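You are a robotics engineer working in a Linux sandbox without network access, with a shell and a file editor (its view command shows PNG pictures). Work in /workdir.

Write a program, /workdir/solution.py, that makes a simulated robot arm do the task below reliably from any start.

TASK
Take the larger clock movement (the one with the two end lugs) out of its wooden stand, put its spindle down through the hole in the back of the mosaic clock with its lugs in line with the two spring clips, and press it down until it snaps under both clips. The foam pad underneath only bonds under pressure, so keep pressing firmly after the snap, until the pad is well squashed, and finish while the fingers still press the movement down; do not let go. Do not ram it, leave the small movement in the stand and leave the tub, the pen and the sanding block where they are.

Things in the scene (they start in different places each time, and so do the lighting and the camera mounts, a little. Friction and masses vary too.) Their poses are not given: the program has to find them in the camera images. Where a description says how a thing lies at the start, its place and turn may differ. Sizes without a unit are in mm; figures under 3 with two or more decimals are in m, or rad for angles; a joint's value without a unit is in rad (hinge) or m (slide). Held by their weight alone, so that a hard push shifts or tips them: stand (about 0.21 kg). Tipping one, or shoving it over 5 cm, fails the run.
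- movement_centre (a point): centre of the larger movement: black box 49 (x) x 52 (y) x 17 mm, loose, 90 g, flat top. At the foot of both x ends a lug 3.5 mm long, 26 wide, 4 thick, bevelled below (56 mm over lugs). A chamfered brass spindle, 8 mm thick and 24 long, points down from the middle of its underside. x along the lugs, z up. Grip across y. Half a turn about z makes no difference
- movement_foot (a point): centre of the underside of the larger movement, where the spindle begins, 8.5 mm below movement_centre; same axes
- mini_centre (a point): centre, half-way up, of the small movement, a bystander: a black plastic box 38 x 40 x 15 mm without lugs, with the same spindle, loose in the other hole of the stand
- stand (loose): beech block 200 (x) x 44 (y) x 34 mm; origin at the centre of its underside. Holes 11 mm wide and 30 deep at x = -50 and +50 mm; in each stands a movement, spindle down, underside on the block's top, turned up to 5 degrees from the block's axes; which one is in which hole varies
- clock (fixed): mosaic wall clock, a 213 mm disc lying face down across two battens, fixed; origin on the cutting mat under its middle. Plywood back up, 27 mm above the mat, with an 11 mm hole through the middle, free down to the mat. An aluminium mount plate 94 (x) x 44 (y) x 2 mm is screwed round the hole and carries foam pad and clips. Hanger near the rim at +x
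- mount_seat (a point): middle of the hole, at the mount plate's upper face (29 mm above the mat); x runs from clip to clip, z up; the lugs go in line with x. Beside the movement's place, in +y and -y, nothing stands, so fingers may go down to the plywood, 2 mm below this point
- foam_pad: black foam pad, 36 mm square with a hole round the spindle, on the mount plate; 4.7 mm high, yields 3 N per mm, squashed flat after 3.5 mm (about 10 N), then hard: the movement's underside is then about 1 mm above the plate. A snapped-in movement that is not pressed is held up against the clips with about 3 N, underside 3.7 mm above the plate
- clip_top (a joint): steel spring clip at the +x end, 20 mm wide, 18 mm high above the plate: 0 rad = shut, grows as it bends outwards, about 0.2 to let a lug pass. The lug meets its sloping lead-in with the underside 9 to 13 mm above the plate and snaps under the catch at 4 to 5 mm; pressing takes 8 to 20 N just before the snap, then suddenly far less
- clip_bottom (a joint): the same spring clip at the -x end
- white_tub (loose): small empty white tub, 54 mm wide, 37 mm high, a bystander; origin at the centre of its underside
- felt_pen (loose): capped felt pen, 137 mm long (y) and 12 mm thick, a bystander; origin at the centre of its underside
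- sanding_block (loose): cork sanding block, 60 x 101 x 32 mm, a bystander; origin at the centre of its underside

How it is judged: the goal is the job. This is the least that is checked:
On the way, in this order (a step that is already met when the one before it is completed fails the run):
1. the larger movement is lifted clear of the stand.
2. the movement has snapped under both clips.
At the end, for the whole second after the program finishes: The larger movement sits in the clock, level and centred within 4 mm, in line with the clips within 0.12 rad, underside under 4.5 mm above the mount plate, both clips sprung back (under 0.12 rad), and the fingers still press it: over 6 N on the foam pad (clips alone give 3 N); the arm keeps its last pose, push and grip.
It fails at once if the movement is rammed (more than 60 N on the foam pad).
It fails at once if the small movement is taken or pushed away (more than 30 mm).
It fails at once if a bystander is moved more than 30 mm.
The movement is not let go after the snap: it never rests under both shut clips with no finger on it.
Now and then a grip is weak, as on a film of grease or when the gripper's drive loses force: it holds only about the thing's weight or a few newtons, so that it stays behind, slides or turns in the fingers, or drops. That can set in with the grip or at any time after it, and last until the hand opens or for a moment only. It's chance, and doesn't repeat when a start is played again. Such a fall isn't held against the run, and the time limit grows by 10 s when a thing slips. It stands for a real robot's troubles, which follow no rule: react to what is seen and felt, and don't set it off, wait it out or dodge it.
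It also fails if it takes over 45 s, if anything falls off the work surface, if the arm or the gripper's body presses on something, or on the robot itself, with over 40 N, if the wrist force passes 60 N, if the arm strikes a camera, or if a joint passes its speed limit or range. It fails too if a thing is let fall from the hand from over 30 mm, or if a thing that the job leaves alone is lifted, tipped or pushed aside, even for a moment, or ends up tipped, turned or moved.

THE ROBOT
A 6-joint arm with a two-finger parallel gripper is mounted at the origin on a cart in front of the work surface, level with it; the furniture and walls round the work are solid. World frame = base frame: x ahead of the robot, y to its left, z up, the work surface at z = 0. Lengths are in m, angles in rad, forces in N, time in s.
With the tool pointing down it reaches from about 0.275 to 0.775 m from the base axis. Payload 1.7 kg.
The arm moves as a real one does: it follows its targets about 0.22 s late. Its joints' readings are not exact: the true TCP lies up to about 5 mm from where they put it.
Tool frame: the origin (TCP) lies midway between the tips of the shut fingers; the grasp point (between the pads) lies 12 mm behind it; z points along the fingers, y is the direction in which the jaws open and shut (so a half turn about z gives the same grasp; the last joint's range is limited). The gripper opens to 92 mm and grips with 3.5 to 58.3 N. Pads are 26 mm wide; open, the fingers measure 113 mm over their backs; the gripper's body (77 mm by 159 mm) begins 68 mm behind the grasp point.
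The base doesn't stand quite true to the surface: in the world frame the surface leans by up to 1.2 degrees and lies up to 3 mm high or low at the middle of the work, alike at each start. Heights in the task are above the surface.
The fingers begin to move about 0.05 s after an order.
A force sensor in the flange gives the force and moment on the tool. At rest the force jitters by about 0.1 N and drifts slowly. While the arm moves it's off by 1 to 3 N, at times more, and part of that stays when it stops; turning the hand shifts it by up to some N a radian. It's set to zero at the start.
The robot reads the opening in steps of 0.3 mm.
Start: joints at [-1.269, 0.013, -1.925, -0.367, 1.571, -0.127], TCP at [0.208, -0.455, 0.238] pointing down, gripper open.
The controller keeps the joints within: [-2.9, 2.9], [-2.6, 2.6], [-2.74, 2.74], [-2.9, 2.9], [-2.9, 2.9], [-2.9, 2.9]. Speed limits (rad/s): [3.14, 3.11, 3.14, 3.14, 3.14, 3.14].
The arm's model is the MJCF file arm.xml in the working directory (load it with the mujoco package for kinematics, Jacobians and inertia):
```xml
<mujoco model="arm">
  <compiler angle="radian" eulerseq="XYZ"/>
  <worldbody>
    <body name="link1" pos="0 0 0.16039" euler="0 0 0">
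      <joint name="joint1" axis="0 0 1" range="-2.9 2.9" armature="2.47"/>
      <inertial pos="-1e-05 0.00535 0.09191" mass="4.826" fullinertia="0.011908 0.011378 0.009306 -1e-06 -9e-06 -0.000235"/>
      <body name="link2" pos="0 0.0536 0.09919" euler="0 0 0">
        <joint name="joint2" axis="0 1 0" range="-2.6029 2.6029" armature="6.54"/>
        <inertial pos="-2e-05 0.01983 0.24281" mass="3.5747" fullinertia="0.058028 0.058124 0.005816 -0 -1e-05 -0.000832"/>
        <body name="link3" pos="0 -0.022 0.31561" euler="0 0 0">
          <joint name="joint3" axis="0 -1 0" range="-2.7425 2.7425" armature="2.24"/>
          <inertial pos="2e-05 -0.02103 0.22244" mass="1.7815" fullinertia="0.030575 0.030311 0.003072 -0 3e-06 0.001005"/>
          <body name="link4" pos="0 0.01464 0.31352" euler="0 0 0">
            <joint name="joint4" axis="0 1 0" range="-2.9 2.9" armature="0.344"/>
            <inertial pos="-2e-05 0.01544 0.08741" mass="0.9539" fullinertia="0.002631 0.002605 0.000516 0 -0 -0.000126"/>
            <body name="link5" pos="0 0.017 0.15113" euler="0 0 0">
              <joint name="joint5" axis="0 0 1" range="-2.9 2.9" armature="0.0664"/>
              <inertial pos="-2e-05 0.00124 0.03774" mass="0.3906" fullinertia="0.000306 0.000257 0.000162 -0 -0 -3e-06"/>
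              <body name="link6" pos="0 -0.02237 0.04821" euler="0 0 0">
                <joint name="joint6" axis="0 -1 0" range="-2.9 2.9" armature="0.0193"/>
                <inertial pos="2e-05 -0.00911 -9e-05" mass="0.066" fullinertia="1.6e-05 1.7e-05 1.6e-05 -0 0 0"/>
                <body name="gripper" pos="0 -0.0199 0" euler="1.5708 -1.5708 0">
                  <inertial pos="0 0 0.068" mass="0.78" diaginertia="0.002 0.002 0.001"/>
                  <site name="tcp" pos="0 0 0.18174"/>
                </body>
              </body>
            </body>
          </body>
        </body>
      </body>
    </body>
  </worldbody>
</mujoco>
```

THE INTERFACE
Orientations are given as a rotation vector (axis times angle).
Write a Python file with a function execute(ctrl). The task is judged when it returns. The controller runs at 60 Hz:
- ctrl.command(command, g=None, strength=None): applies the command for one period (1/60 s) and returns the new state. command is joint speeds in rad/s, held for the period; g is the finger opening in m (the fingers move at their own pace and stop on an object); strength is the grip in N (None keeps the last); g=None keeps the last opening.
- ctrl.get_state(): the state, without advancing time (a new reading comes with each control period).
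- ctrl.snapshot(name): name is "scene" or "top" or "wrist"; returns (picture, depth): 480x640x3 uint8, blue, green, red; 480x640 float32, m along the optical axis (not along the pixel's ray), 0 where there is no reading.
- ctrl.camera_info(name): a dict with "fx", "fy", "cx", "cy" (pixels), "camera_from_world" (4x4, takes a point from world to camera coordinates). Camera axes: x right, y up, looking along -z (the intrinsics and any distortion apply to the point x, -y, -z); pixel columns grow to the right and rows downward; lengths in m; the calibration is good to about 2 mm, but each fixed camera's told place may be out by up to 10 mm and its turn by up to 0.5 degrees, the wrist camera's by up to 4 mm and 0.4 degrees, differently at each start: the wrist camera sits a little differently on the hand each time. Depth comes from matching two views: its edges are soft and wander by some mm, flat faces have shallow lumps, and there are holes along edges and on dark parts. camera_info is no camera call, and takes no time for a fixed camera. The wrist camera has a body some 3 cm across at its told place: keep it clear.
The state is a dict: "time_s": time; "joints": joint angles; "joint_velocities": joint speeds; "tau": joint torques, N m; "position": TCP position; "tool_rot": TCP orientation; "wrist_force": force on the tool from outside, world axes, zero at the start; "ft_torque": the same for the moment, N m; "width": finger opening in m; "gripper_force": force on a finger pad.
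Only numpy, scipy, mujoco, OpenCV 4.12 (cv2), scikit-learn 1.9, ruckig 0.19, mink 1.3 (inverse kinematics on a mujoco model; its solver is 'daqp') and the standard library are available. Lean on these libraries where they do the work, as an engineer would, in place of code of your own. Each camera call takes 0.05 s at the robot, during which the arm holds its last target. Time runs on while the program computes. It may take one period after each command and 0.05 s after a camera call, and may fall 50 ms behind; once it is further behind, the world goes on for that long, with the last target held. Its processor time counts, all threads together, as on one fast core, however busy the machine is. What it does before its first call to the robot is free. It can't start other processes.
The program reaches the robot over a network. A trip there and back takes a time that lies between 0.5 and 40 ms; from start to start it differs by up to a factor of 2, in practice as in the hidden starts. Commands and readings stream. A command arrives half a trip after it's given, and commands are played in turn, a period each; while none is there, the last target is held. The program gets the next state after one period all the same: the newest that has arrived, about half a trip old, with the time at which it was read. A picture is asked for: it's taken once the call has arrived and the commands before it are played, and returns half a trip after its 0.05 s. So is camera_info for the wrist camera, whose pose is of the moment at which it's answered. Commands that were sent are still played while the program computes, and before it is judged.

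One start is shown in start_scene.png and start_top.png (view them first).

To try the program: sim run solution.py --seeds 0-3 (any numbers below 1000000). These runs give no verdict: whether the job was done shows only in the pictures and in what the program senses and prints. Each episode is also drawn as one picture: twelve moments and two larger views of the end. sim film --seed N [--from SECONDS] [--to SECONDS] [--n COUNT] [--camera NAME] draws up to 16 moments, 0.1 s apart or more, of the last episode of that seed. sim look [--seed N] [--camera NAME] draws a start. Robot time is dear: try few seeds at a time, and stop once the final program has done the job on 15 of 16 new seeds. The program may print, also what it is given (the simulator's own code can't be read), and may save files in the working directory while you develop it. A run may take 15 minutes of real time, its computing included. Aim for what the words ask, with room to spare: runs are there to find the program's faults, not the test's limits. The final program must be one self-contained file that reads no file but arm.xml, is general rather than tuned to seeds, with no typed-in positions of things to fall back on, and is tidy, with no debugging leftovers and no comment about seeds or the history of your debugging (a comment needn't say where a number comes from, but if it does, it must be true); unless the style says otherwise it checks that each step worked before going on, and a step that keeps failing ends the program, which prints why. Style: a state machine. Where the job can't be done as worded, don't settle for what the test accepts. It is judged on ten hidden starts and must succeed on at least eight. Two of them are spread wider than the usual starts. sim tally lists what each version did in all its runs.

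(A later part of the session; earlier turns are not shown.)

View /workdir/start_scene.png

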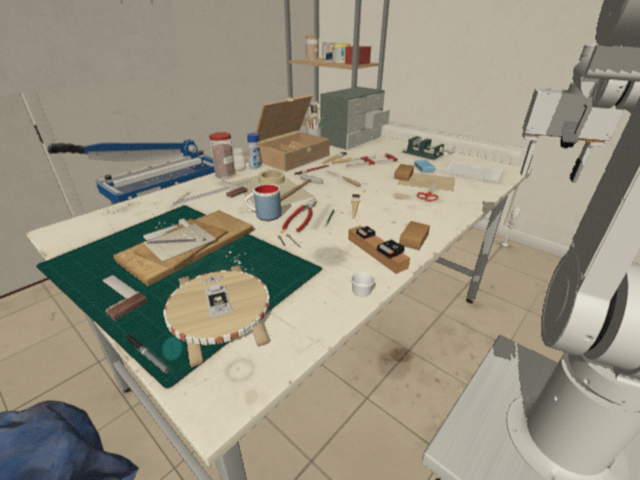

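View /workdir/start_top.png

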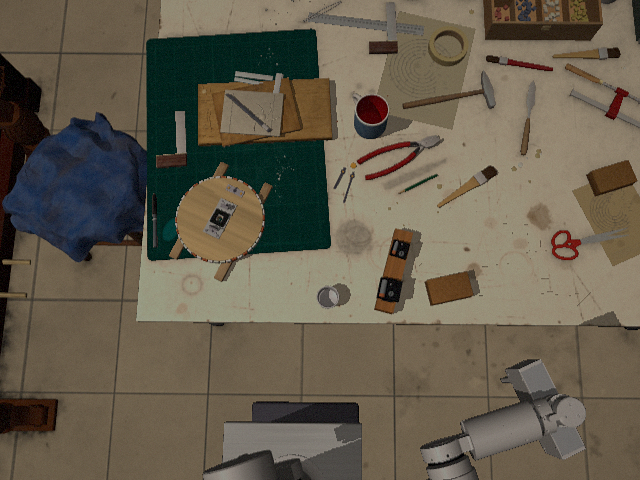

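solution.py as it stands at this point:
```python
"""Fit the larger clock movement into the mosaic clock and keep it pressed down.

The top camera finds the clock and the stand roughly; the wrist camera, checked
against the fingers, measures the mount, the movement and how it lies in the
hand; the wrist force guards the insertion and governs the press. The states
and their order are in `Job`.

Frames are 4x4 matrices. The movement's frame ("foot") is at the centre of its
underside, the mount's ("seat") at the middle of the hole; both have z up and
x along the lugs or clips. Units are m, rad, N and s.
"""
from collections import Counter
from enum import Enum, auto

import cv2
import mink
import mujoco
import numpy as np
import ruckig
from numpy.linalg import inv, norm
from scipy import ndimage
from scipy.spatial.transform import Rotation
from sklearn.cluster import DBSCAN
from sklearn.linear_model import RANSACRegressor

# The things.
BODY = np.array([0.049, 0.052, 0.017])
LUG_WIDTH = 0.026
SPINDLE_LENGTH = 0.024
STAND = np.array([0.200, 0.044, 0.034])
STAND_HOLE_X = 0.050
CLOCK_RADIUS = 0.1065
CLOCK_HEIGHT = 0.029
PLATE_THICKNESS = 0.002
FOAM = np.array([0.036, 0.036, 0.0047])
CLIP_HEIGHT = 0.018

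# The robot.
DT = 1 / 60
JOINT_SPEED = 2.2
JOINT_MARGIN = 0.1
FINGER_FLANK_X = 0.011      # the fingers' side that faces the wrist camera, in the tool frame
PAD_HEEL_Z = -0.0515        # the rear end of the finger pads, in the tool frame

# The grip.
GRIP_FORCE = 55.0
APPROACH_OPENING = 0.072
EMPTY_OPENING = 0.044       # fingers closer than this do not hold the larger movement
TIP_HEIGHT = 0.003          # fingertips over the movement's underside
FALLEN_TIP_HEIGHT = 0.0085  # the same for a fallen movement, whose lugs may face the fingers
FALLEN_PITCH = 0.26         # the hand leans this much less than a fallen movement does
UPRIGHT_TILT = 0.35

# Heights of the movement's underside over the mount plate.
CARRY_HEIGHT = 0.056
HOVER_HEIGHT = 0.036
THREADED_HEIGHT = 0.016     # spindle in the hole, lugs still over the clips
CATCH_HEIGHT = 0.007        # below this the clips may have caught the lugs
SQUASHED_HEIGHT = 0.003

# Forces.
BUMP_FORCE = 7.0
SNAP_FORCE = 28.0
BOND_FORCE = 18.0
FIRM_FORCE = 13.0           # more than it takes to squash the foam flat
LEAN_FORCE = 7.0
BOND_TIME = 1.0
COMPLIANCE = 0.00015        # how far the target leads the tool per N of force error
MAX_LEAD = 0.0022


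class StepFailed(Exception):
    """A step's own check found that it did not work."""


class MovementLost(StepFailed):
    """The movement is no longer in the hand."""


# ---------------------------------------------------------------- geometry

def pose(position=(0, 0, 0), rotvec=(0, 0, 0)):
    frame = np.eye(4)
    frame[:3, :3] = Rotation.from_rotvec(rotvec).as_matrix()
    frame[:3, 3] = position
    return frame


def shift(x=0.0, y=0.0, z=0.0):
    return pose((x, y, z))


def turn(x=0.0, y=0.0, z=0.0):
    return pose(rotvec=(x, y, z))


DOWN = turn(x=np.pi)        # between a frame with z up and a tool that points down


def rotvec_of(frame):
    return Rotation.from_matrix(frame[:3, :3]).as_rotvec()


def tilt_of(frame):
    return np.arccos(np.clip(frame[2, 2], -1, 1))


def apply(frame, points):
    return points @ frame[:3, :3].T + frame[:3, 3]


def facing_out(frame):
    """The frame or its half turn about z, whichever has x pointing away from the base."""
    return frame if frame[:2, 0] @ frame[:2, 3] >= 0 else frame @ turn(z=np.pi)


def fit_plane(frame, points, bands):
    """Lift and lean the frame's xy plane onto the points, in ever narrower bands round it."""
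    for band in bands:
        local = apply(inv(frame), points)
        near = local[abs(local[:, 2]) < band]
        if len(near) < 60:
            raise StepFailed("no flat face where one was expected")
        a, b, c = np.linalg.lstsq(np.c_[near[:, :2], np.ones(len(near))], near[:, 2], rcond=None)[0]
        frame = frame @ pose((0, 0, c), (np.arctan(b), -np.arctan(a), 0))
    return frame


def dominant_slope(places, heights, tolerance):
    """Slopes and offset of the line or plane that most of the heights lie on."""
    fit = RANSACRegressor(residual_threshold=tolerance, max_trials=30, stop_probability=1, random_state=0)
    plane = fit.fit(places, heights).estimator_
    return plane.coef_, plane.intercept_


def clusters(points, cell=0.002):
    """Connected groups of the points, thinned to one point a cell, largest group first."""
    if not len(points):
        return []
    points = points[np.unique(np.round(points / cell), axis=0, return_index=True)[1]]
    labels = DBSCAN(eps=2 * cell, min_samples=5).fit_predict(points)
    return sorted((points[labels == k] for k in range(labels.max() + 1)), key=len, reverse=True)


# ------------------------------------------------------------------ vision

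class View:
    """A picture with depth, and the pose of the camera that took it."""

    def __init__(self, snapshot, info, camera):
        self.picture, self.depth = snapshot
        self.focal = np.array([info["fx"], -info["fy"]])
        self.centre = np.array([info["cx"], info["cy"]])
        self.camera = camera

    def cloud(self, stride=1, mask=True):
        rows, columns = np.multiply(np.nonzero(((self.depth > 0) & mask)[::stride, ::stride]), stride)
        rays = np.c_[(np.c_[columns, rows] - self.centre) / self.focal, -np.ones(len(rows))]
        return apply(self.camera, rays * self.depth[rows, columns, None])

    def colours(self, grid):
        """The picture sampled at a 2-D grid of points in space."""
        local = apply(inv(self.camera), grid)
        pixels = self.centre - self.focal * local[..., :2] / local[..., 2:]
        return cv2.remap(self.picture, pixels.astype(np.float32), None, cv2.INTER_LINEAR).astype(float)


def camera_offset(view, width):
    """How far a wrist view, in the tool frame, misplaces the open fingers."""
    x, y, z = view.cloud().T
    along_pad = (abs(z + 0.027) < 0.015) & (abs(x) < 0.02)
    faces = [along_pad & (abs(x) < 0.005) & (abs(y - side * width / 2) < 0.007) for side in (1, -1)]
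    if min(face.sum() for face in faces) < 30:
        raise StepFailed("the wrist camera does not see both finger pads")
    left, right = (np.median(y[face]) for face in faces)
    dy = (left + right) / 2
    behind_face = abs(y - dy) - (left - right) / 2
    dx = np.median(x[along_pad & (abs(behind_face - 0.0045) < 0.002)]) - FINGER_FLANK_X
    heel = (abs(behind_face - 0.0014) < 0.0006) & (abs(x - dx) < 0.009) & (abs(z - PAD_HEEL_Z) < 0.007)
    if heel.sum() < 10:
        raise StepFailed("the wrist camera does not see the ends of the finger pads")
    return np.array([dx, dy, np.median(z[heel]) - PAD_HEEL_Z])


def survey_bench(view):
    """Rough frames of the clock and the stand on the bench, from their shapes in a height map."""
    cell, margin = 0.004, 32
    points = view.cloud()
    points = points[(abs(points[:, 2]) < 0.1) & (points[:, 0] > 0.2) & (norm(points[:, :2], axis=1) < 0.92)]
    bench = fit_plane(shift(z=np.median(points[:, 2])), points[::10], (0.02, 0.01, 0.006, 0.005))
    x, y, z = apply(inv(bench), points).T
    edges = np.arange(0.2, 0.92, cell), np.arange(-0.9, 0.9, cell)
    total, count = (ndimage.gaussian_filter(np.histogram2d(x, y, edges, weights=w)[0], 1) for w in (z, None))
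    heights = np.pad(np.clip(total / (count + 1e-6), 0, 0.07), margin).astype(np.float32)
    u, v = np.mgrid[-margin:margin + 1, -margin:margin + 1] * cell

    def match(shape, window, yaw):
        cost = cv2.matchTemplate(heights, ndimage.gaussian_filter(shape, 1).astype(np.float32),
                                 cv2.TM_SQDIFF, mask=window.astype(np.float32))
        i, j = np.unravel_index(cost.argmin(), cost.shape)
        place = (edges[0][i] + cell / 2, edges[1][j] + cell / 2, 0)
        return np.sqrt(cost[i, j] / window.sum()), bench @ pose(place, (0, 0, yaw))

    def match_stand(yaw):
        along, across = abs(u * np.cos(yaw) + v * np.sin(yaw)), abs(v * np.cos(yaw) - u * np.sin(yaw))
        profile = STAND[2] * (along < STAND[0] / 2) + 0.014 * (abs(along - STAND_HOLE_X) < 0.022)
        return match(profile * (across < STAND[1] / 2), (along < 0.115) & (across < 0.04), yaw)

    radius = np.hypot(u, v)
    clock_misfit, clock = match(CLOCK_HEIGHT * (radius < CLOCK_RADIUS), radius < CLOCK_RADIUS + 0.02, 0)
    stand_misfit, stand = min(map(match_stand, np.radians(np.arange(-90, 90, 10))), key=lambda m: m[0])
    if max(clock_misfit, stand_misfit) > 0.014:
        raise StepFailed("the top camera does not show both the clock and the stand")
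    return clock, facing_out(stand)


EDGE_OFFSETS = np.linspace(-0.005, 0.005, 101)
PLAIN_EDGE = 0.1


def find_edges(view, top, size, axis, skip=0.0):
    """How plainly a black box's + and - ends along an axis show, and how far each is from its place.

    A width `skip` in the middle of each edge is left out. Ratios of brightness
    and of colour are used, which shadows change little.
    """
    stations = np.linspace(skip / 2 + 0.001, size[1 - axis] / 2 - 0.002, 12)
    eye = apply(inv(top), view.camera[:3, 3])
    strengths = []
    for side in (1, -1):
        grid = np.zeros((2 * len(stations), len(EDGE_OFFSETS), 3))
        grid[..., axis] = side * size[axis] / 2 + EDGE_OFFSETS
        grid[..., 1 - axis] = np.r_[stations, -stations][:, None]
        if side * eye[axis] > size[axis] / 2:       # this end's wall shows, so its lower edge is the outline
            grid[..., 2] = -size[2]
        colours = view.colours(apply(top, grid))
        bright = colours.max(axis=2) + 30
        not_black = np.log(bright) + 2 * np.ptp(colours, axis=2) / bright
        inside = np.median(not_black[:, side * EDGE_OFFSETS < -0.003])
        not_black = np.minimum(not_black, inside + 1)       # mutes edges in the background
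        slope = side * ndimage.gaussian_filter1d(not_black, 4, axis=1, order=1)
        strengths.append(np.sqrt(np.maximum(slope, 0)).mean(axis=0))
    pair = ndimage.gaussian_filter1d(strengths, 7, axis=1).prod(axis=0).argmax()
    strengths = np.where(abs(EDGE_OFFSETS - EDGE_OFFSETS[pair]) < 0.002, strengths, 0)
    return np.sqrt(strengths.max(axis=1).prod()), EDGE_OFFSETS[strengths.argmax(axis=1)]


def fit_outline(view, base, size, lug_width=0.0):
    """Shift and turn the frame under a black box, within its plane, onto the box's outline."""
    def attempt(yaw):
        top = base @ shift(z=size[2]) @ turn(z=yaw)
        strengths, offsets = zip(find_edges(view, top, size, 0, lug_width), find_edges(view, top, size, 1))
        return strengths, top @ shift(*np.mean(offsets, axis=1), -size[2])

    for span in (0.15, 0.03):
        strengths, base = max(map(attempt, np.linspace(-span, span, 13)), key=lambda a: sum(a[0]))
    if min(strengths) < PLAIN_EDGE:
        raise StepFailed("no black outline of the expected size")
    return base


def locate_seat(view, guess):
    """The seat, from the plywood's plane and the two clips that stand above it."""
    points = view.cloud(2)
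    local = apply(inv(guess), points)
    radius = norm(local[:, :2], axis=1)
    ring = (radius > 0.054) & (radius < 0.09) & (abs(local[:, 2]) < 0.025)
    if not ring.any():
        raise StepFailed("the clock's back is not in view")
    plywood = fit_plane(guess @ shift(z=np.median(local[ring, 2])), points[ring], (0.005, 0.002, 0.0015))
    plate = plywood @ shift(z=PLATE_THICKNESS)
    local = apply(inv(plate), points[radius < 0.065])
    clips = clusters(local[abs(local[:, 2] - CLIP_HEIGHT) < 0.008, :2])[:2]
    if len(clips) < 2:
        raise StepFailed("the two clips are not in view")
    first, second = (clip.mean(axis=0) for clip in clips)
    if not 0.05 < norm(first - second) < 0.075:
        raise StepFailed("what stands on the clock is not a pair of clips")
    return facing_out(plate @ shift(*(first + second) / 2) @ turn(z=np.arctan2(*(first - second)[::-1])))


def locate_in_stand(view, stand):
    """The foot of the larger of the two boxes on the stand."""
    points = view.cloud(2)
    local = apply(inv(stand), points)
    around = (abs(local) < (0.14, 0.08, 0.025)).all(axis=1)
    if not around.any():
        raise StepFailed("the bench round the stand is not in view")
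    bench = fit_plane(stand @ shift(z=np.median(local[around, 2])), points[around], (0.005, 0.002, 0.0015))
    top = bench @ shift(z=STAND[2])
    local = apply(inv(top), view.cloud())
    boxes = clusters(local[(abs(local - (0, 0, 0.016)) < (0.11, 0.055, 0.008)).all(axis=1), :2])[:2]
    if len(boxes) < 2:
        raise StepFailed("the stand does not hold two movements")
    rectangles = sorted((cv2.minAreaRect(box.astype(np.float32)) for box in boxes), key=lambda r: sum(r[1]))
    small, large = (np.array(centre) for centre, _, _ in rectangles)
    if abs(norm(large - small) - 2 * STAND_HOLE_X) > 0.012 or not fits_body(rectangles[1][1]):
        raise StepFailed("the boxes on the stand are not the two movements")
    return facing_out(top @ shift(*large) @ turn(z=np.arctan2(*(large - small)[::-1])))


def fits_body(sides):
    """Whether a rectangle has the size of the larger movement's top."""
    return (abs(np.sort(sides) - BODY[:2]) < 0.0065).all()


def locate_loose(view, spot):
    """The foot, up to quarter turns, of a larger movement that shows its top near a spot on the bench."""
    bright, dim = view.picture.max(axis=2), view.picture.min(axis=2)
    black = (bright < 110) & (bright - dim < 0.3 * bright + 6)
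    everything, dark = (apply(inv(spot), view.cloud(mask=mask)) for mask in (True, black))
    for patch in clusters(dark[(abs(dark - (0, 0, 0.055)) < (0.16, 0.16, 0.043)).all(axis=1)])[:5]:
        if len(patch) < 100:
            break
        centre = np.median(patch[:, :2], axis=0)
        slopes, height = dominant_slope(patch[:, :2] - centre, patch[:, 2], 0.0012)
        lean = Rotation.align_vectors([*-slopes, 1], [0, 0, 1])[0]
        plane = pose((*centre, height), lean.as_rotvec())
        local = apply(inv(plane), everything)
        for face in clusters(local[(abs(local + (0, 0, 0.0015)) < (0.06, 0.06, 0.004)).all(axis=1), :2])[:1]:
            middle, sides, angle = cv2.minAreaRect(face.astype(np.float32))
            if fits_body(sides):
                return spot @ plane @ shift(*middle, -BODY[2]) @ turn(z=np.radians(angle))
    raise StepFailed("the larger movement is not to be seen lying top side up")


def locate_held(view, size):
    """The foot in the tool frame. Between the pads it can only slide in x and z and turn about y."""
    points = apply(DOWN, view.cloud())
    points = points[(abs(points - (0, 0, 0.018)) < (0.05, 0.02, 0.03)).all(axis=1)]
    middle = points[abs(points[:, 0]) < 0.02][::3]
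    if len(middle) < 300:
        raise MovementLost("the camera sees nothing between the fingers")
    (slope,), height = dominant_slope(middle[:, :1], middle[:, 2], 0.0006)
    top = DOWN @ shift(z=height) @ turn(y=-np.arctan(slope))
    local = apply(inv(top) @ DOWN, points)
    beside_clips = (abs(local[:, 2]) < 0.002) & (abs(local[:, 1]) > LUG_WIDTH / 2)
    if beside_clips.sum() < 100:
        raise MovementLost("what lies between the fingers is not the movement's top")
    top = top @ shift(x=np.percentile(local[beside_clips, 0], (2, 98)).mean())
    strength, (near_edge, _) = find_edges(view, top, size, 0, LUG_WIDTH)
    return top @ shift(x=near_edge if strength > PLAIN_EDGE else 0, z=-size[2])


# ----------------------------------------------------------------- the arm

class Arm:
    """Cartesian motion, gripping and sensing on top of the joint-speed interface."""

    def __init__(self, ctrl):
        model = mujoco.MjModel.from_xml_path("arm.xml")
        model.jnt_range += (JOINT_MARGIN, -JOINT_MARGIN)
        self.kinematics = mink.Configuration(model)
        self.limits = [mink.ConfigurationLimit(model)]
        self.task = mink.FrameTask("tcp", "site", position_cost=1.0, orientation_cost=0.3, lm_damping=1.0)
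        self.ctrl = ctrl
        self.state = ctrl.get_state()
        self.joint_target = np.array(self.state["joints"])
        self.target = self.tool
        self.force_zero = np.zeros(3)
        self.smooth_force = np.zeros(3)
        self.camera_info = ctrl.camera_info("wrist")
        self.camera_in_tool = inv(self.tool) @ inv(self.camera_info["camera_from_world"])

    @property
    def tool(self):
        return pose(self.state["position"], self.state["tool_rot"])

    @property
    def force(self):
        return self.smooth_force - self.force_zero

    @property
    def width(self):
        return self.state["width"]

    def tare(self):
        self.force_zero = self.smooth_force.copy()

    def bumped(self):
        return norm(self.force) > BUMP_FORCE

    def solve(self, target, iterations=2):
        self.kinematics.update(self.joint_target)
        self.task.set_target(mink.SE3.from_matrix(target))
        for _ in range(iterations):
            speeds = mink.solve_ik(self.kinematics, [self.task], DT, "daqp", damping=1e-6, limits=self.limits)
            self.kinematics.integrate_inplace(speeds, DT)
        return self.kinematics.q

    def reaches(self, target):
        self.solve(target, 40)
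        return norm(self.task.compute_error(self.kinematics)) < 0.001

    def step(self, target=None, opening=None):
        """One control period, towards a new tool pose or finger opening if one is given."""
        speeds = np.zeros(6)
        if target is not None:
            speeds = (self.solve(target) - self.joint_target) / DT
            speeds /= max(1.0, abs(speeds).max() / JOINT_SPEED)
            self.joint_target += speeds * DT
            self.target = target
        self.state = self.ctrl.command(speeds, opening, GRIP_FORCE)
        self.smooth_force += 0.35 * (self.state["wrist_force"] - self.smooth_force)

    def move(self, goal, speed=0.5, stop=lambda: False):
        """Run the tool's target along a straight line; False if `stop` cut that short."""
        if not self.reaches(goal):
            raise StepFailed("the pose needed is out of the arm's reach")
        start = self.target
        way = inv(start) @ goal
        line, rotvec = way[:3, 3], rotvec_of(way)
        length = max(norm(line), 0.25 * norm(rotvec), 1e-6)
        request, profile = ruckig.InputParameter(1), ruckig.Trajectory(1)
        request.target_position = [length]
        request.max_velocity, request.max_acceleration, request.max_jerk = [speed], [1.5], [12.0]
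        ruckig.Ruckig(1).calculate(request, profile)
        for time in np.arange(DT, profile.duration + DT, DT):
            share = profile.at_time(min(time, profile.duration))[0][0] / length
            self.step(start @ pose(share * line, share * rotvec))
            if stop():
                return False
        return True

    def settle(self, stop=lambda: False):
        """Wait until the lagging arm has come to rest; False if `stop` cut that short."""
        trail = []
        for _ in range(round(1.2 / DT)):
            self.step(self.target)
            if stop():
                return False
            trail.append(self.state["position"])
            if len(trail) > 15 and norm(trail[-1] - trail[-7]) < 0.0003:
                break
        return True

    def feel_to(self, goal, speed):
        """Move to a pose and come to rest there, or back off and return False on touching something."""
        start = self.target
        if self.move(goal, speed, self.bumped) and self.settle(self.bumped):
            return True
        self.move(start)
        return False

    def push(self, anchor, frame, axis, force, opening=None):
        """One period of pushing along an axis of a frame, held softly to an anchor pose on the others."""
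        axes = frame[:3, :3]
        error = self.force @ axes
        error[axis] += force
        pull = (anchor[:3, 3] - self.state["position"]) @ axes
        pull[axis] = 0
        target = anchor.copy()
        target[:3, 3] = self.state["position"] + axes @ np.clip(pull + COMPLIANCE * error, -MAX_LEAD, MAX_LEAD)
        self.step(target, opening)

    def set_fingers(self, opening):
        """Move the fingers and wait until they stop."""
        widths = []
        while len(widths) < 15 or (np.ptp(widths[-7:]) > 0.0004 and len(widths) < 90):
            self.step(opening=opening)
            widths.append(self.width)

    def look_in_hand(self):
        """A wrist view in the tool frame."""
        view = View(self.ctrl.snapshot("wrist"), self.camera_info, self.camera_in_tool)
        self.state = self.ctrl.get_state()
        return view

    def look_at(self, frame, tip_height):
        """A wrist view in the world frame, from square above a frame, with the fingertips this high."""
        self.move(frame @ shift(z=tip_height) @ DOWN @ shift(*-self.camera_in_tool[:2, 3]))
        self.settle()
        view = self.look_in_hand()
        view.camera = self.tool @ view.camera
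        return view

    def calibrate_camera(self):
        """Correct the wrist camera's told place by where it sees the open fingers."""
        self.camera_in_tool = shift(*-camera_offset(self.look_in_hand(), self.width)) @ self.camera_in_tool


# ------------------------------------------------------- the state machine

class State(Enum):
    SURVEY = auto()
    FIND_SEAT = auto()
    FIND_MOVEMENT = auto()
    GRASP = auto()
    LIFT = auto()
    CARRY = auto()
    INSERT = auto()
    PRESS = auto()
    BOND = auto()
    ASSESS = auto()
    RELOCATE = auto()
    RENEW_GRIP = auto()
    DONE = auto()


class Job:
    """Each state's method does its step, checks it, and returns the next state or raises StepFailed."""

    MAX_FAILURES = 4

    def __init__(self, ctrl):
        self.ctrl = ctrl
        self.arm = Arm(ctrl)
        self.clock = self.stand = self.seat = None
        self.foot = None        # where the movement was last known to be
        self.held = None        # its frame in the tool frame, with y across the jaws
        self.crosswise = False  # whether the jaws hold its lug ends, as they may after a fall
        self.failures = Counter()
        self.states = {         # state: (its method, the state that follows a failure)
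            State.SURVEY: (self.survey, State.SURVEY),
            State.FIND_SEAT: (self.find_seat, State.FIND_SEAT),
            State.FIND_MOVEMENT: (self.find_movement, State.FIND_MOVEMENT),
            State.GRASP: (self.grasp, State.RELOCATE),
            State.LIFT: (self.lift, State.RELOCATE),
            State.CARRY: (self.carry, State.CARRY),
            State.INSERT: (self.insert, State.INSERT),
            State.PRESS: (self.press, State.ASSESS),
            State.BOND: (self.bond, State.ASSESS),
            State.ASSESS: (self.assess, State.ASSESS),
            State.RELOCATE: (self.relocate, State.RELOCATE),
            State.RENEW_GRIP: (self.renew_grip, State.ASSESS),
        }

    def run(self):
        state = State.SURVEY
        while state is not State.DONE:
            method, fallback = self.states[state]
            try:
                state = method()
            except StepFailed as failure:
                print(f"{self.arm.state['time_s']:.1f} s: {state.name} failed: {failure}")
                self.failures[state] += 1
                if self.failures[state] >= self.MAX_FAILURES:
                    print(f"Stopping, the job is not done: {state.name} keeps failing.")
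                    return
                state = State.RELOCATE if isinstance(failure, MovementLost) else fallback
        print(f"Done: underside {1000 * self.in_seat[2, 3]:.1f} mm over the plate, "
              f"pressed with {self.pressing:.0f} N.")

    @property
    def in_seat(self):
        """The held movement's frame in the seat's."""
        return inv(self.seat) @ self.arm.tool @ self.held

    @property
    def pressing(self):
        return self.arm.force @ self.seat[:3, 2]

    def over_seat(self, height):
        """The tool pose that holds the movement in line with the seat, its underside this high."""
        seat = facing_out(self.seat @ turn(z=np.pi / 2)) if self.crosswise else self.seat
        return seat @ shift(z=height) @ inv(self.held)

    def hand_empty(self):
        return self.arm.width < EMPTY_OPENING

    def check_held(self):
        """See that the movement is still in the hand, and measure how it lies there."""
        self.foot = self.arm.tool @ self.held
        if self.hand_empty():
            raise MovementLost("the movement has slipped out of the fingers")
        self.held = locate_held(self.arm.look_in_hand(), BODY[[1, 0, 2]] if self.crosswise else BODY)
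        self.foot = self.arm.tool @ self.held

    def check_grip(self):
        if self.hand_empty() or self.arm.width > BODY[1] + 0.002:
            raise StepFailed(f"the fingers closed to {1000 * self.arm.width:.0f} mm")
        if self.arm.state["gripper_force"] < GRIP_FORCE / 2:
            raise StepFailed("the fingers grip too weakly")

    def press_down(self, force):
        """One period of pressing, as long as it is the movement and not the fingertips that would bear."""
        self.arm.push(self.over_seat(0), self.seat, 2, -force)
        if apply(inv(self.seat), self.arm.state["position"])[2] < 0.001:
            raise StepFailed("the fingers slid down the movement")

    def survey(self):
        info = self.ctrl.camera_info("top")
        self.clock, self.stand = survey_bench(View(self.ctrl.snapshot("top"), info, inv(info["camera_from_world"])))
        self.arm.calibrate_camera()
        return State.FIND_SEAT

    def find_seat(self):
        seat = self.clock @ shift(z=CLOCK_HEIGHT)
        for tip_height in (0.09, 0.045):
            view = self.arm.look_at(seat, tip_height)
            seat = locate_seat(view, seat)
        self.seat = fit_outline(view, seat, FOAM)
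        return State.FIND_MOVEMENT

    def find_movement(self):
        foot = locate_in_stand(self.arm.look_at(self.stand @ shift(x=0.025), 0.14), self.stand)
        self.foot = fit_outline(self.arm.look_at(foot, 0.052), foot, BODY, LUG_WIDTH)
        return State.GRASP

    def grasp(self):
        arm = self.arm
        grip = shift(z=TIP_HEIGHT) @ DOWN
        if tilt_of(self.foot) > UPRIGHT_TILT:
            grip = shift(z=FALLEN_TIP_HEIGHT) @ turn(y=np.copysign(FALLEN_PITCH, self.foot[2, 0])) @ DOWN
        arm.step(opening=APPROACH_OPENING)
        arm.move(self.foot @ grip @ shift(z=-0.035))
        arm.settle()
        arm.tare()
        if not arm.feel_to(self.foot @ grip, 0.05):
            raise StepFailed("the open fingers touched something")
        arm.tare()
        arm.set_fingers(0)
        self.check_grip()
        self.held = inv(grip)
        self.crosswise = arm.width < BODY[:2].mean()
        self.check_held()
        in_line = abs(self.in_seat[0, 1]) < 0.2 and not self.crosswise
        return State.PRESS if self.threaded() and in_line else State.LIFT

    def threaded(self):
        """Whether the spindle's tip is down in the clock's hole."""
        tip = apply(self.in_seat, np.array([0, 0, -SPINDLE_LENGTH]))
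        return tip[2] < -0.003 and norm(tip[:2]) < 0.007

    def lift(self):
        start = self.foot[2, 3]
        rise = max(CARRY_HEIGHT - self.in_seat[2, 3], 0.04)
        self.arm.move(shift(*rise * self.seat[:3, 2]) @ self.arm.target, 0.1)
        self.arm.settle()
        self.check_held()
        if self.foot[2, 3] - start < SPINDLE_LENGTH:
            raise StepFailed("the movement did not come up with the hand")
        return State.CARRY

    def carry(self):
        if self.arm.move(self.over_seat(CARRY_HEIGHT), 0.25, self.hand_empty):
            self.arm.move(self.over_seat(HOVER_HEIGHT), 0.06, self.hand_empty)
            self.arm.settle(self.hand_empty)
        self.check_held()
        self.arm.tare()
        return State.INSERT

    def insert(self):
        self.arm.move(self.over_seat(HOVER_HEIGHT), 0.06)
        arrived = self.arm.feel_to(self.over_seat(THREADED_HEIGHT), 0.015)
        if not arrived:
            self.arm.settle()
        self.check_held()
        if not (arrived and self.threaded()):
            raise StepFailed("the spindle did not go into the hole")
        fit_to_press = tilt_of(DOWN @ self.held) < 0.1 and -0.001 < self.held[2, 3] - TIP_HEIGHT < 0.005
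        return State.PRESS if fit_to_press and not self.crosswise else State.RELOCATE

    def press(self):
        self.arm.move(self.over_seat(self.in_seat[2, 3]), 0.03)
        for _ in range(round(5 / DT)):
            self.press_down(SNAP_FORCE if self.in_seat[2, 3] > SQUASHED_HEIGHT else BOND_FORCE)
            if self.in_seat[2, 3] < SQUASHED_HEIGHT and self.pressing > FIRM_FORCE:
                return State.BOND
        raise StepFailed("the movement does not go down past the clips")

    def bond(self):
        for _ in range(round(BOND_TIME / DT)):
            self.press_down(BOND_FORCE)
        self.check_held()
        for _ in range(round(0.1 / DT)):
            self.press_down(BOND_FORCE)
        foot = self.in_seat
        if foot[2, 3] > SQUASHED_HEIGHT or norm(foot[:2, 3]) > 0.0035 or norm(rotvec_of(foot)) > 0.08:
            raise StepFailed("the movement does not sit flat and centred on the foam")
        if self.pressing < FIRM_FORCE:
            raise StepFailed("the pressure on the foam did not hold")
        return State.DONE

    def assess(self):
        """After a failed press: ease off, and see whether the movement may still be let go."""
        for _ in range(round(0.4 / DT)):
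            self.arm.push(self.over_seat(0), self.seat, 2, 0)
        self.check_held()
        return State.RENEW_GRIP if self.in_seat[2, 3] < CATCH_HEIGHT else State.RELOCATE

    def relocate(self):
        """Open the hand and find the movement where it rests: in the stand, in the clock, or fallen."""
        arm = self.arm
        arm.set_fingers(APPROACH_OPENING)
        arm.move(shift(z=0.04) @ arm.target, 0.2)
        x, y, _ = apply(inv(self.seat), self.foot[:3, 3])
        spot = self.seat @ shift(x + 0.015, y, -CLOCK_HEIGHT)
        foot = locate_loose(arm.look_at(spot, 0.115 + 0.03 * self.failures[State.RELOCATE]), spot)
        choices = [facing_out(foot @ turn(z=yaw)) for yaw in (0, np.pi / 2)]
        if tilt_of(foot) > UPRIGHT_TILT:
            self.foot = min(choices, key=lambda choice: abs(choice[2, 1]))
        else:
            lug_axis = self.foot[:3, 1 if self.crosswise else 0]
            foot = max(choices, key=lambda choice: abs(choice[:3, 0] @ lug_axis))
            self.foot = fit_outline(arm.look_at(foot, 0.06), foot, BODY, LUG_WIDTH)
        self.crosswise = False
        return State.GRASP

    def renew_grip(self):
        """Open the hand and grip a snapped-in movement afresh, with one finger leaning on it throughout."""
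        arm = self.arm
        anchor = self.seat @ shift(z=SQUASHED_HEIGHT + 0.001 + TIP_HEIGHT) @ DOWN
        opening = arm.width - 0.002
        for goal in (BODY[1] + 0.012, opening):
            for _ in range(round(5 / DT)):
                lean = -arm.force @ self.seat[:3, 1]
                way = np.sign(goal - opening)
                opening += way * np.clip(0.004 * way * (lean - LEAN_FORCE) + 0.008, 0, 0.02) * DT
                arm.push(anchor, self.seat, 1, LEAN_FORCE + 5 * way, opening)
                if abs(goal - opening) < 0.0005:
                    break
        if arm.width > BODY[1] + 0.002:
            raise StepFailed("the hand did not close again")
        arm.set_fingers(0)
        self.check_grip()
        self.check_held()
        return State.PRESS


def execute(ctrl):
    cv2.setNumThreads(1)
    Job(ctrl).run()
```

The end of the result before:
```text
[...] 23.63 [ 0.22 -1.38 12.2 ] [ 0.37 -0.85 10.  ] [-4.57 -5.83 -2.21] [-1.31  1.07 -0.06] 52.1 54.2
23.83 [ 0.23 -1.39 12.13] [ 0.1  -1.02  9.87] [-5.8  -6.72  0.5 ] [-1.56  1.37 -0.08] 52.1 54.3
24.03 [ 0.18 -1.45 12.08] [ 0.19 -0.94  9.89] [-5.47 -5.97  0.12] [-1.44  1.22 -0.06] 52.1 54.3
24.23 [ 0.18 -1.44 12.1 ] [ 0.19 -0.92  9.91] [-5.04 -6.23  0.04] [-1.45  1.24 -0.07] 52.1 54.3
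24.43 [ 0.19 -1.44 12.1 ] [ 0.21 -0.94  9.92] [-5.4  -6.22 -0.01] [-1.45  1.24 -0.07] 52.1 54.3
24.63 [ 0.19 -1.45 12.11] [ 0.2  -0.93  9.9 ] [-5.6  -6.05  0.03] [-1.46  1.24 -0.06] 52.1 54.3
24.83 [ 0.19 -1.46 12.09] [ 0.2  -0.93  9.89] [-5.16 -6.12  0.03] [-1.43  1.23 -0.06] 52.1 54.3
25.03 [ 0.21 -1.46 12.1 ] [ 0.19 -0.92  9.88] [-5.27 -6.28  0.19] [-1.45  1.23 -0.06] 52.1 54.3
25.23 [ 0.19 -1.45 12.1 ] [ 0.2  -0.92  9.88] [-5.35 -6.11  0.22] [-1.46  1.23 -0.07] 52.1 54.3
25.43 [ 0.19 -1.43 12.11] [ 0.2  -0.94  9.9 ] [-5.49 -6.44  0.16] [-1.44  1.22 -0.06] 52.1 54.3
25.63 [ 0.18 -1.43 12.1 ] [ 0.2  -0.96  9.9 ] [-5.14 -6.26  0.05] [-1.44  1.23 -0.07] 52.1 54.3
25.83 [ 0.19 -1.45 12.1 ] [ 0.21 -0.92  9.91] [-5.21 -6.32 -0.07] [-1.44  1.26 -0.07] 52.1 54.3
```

```bash
cd /workdir; cat > ed.py <<'E'
s=open('solution.py').read()
def rep(a,b):
    global s
    assert s.count(a)==1,(s.count(a),a)
    s=s.replace(a,b); open('solution.py','w').write(s)
def between(a,b,new):
    i=s.index(a);j=s.index(b,i+1); rep(s[i:j],new)
E
python3 - <<'E'
from ed import *
between("COMPLIANCE =","\n\nclass StepFailed","""ADMITTANCE = 0.0004         # speed of the tool's target per N of force error
FORCE_DEADBAND = 1.0
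PUSH_SPEED = 0.008
MAX_LEAD = 0.009            # how far the target may run ahead of the tool while pushing
""")
between("    def push(","    def set_fingers",'''    def push(self, frame, force, opening=None):
        """One period of yielding or advancing so as to exert a force, given in a frame's axes."""
        axes = frame[:3, :3]
        error = force + self.force @ axes
        error -= np.clip(error, -FORCE_DEADBAND, FORCE_DEADBAND)
        velocity = axes @ np.clip(ADMITTANCE * error, -PUSH_SPEED, PUSH_SPEED)
        target, position = self.target.copy(), self.state["position"]
        target[:3, 3] = np.clip(target[:3, 3] + velocity * DT, position - MAX_LEAD, position + MAX_LEAD)
        self.step(target, opening)

''')
between("    def press_down","    def survey",'''    def press_down(self, force):
        """One period of pressing, as long as the fingertips stay clear of the plywood."""
        self.arm.push(self.seat, (0, 0, -force))
        if self.tip_height < -0.0003:
            raise StepFailed("the fingers slid down the movement")

''')
rep('''    @property
    def pressing''','''    @property
    def tip_height(self):
        return (inv(self.seat) @ self.arm.tool)[2, 3]

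    @property
    def pressing''')
between("    def assess","    def relocate",'''    def assess(self):
        """After a failed press: ease off, and see whether the movement may still be let go."""
        for _ in range(round(0.4 / DT)):
            self.arm.push(self.seat, (0, 0, 0))
        self.check_held()
        if self.in_seat[2, 3] > CATCH_HEIGHT:
            return State.RELOCATE
        return State.PRESS if self.held[2, 3] > -0.0005 else State.RENEW_GRIP

''')
between("        anchor = self.seat","        if arm.width > BODY","""        opening = arm.width - 0.002
        for way, goal in ((1, BODY[1] + 0.012), (-1, BODY[1] - 0.002)):
            for _ in range(round(4 / DT)):
                lean = -arm.force @ self.seat[:3, 1]
                opening += way * np.clip(0.007 + 0.004 * way * (lean - LEAN_FORCE), 0, 0.03) * DT
                climb = np.clip(5000 * (FOAM[2] + TIP_HEIGHT - self.tip_height), -LEAN_FORCE, LEAN_FORCE)
                arm.push(self.seat, (0, LEAN_FORCE + 10 * way, climb), opening)
                if way * (opening - goal) > 0:
                    break
""")
between("    for patch in clusters(dark","        lean = Rot","""    dark = dark[(abs(dark - (0, 0, 0.055)) < (0.16, 0.16, 0.043)).all(axis=1)]
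    for patch in clusters(dark)[:5]:
        centre = np.median(patch[:, :2], axis=0)
        core = dark[norm(dark[:, :2] - centre, axis=1) < 0.025]
        if len(core) < 200:
            continue
        slopes, height = dominant_slope(core[:, :2] - centre, core[:, 2], 0.0006)
""")
E
OMP_NUM_THREADS=1 OPENBLAS_NUM_THREADS=1 python3 - <<'E'
from solution import *
import pickle
np.set_printoptions(precision=2,suppress=True,linewidth=150)
def S(T): return np.r_[T[:3,3]*1e3,Rotation.from_matrix(T[:3,:3]).as_euler('XYZ',degrees=True)]
d=pickle.load(open('data/r_18947712396.pkl','rb'));seat=d['job']['seat'];I=[]
for n,r,ci,cam,st in d['snaps']:
    if 17<st['time_s']<20 or 29.5<st['time_s']<33:
        print(st['time_s'],S(inv(seat)@locate_loose(View(r,ci,cam),seat@shift(z=-.029))))
        H=np.zeros((480,640));H[r[1]>0]=apply(inv(seat),View(r,ci,cam).cloud())[:,2]
        h=cv2.applyColorMap(np.clip((H-.018)/.014*255,0,255).astype('u1'),cv2.COLORMAP_TURBO)
        I.append(np.vstack([cv2.resize(a[80:240,240:400],None,fx=2.5,fy=2.5) for a in(r[0],h)]))
cv2.imwrite('m.png',np.hstack(I))
E
cat solution.py rec.py > dev.py; sim run dev.py --seeds 4-5
```

View /workdir/m.png

```text
18.4333 [ 0.37 -0.7   9.94 -0.31 -1.32  0.04]
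19.3833 [ 0.44 -0.99 10.72  0.53 -1.57  0.51]
31.0333 [ 0.56 -1.24  9.86 -3.17 -0.94  0.86]
32.2333 [ 0.68 -1.28  9.83 -0.83 -1.32  0.27]
seed 4: ran (22.68 s, 0.7 s of it while the program computed)
  peaks (forces smoothed over 0.04 s; joint_speed as a share of its limit): {'wrist_N': 23.13, 'joint_speed': 0.38}
  printed:
      10.3 grasp held [-0.5 -4.1 -0.1] in_seat [ 125.  -439.7    0.7   -0.1   -0.    11.1] F [-0.6  0.4  0.8] w 51.8
      11.5 lift held [-0.5 -3.9  1.2] in_seat [ 124.4 -439.1   54.8   -0.2    1.4   11.1] F [-0.1  0.3 -1.6] w 51.8
      14.9 carry held [-0.6 -4.5  0.3] in_seat [ 0.4  0.3 36.2  0.  -1.   0. ] F [0. 0. 0.] w 51.8
      16.9 insert held [-0.4 -4.  -0.2] in_seat [ 0.6  0.2 17.4  0.  -0.6 -0. ] F [-0.1 -0.1  0.1] w 51.8
      20.1 press held [-0.4 -4.  -0.2] in_seat [ 1.1  0.7  1.   0.2 -0.4 -0. ] F [-7.3 -0.3 13.1] w 51.8
      21.4 bond held [-0.4 -3.8  0.3] in_seat [ 0.9  0.6  1.2  0.4 -0.2  0. ] F [ 3.   1.7 15.9] w 51.8
    Done: underside 1.2 mm over the plate, pressed with 16 N.
    data/r_19062606681.pkl
seed 5: ran (22.15 s, 0.58 s of it while the program computed)
  peaks (forces smoothed over 0.04 s; joint_speed as a share of its limit): {'wrist_N': 21.31, 'joint_speed': 0.38}
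  printed:
      10.3 grasp held [-1.1 -3.3  2. ] in_seat [ -89.4 -430.1    0.3    0.1    2.1   -8. ] F [-0.2  0.2  1.2] w 51.8
      11.5 lift held [-0.9 -3.6 -0.4] in_seat [ -89.9 -429.5   54.1   -0.    -0.2   -8. ] F [ 0.1  0.2 -1.4] w 51.8
      14.5 carry held [-1.  -3.3  1.5] in_seat [ 0.8  0.3 38.   0.1  1.7 -0. ] F [0. 0. 0.] w 51.8
      16.6 insert held [-1.  -3.5  0.2] in_seat [ 0.4  0.1 16.4  0.  -1.3 -0. ] F [-0.2 -0.1  0.2] w 51.8
      19.6 press held [-1.  -3.5  0.2] in_seat [ 0.6  0.5  1.3  0.2 -0.3 -0. ] F [-7.4 -1.2 12.9] w 51.8
      20.9 bond held [-0.9 -3.3  0.2] in_seat [ 0.7  0.4  1.4  0.3 -0.7  0. ] F [-3.9 -0.8 21.9] w 51.8
    Done: underside 1.4 mm over the plate, pressed with 22 N.
    data/r_19058934464.pkl
seed 4 drawn, picture: /workdir/pics/film_13_4.png
seed 5 drawn, picture: /workdir/pics/film_13_5.png
2 run
```

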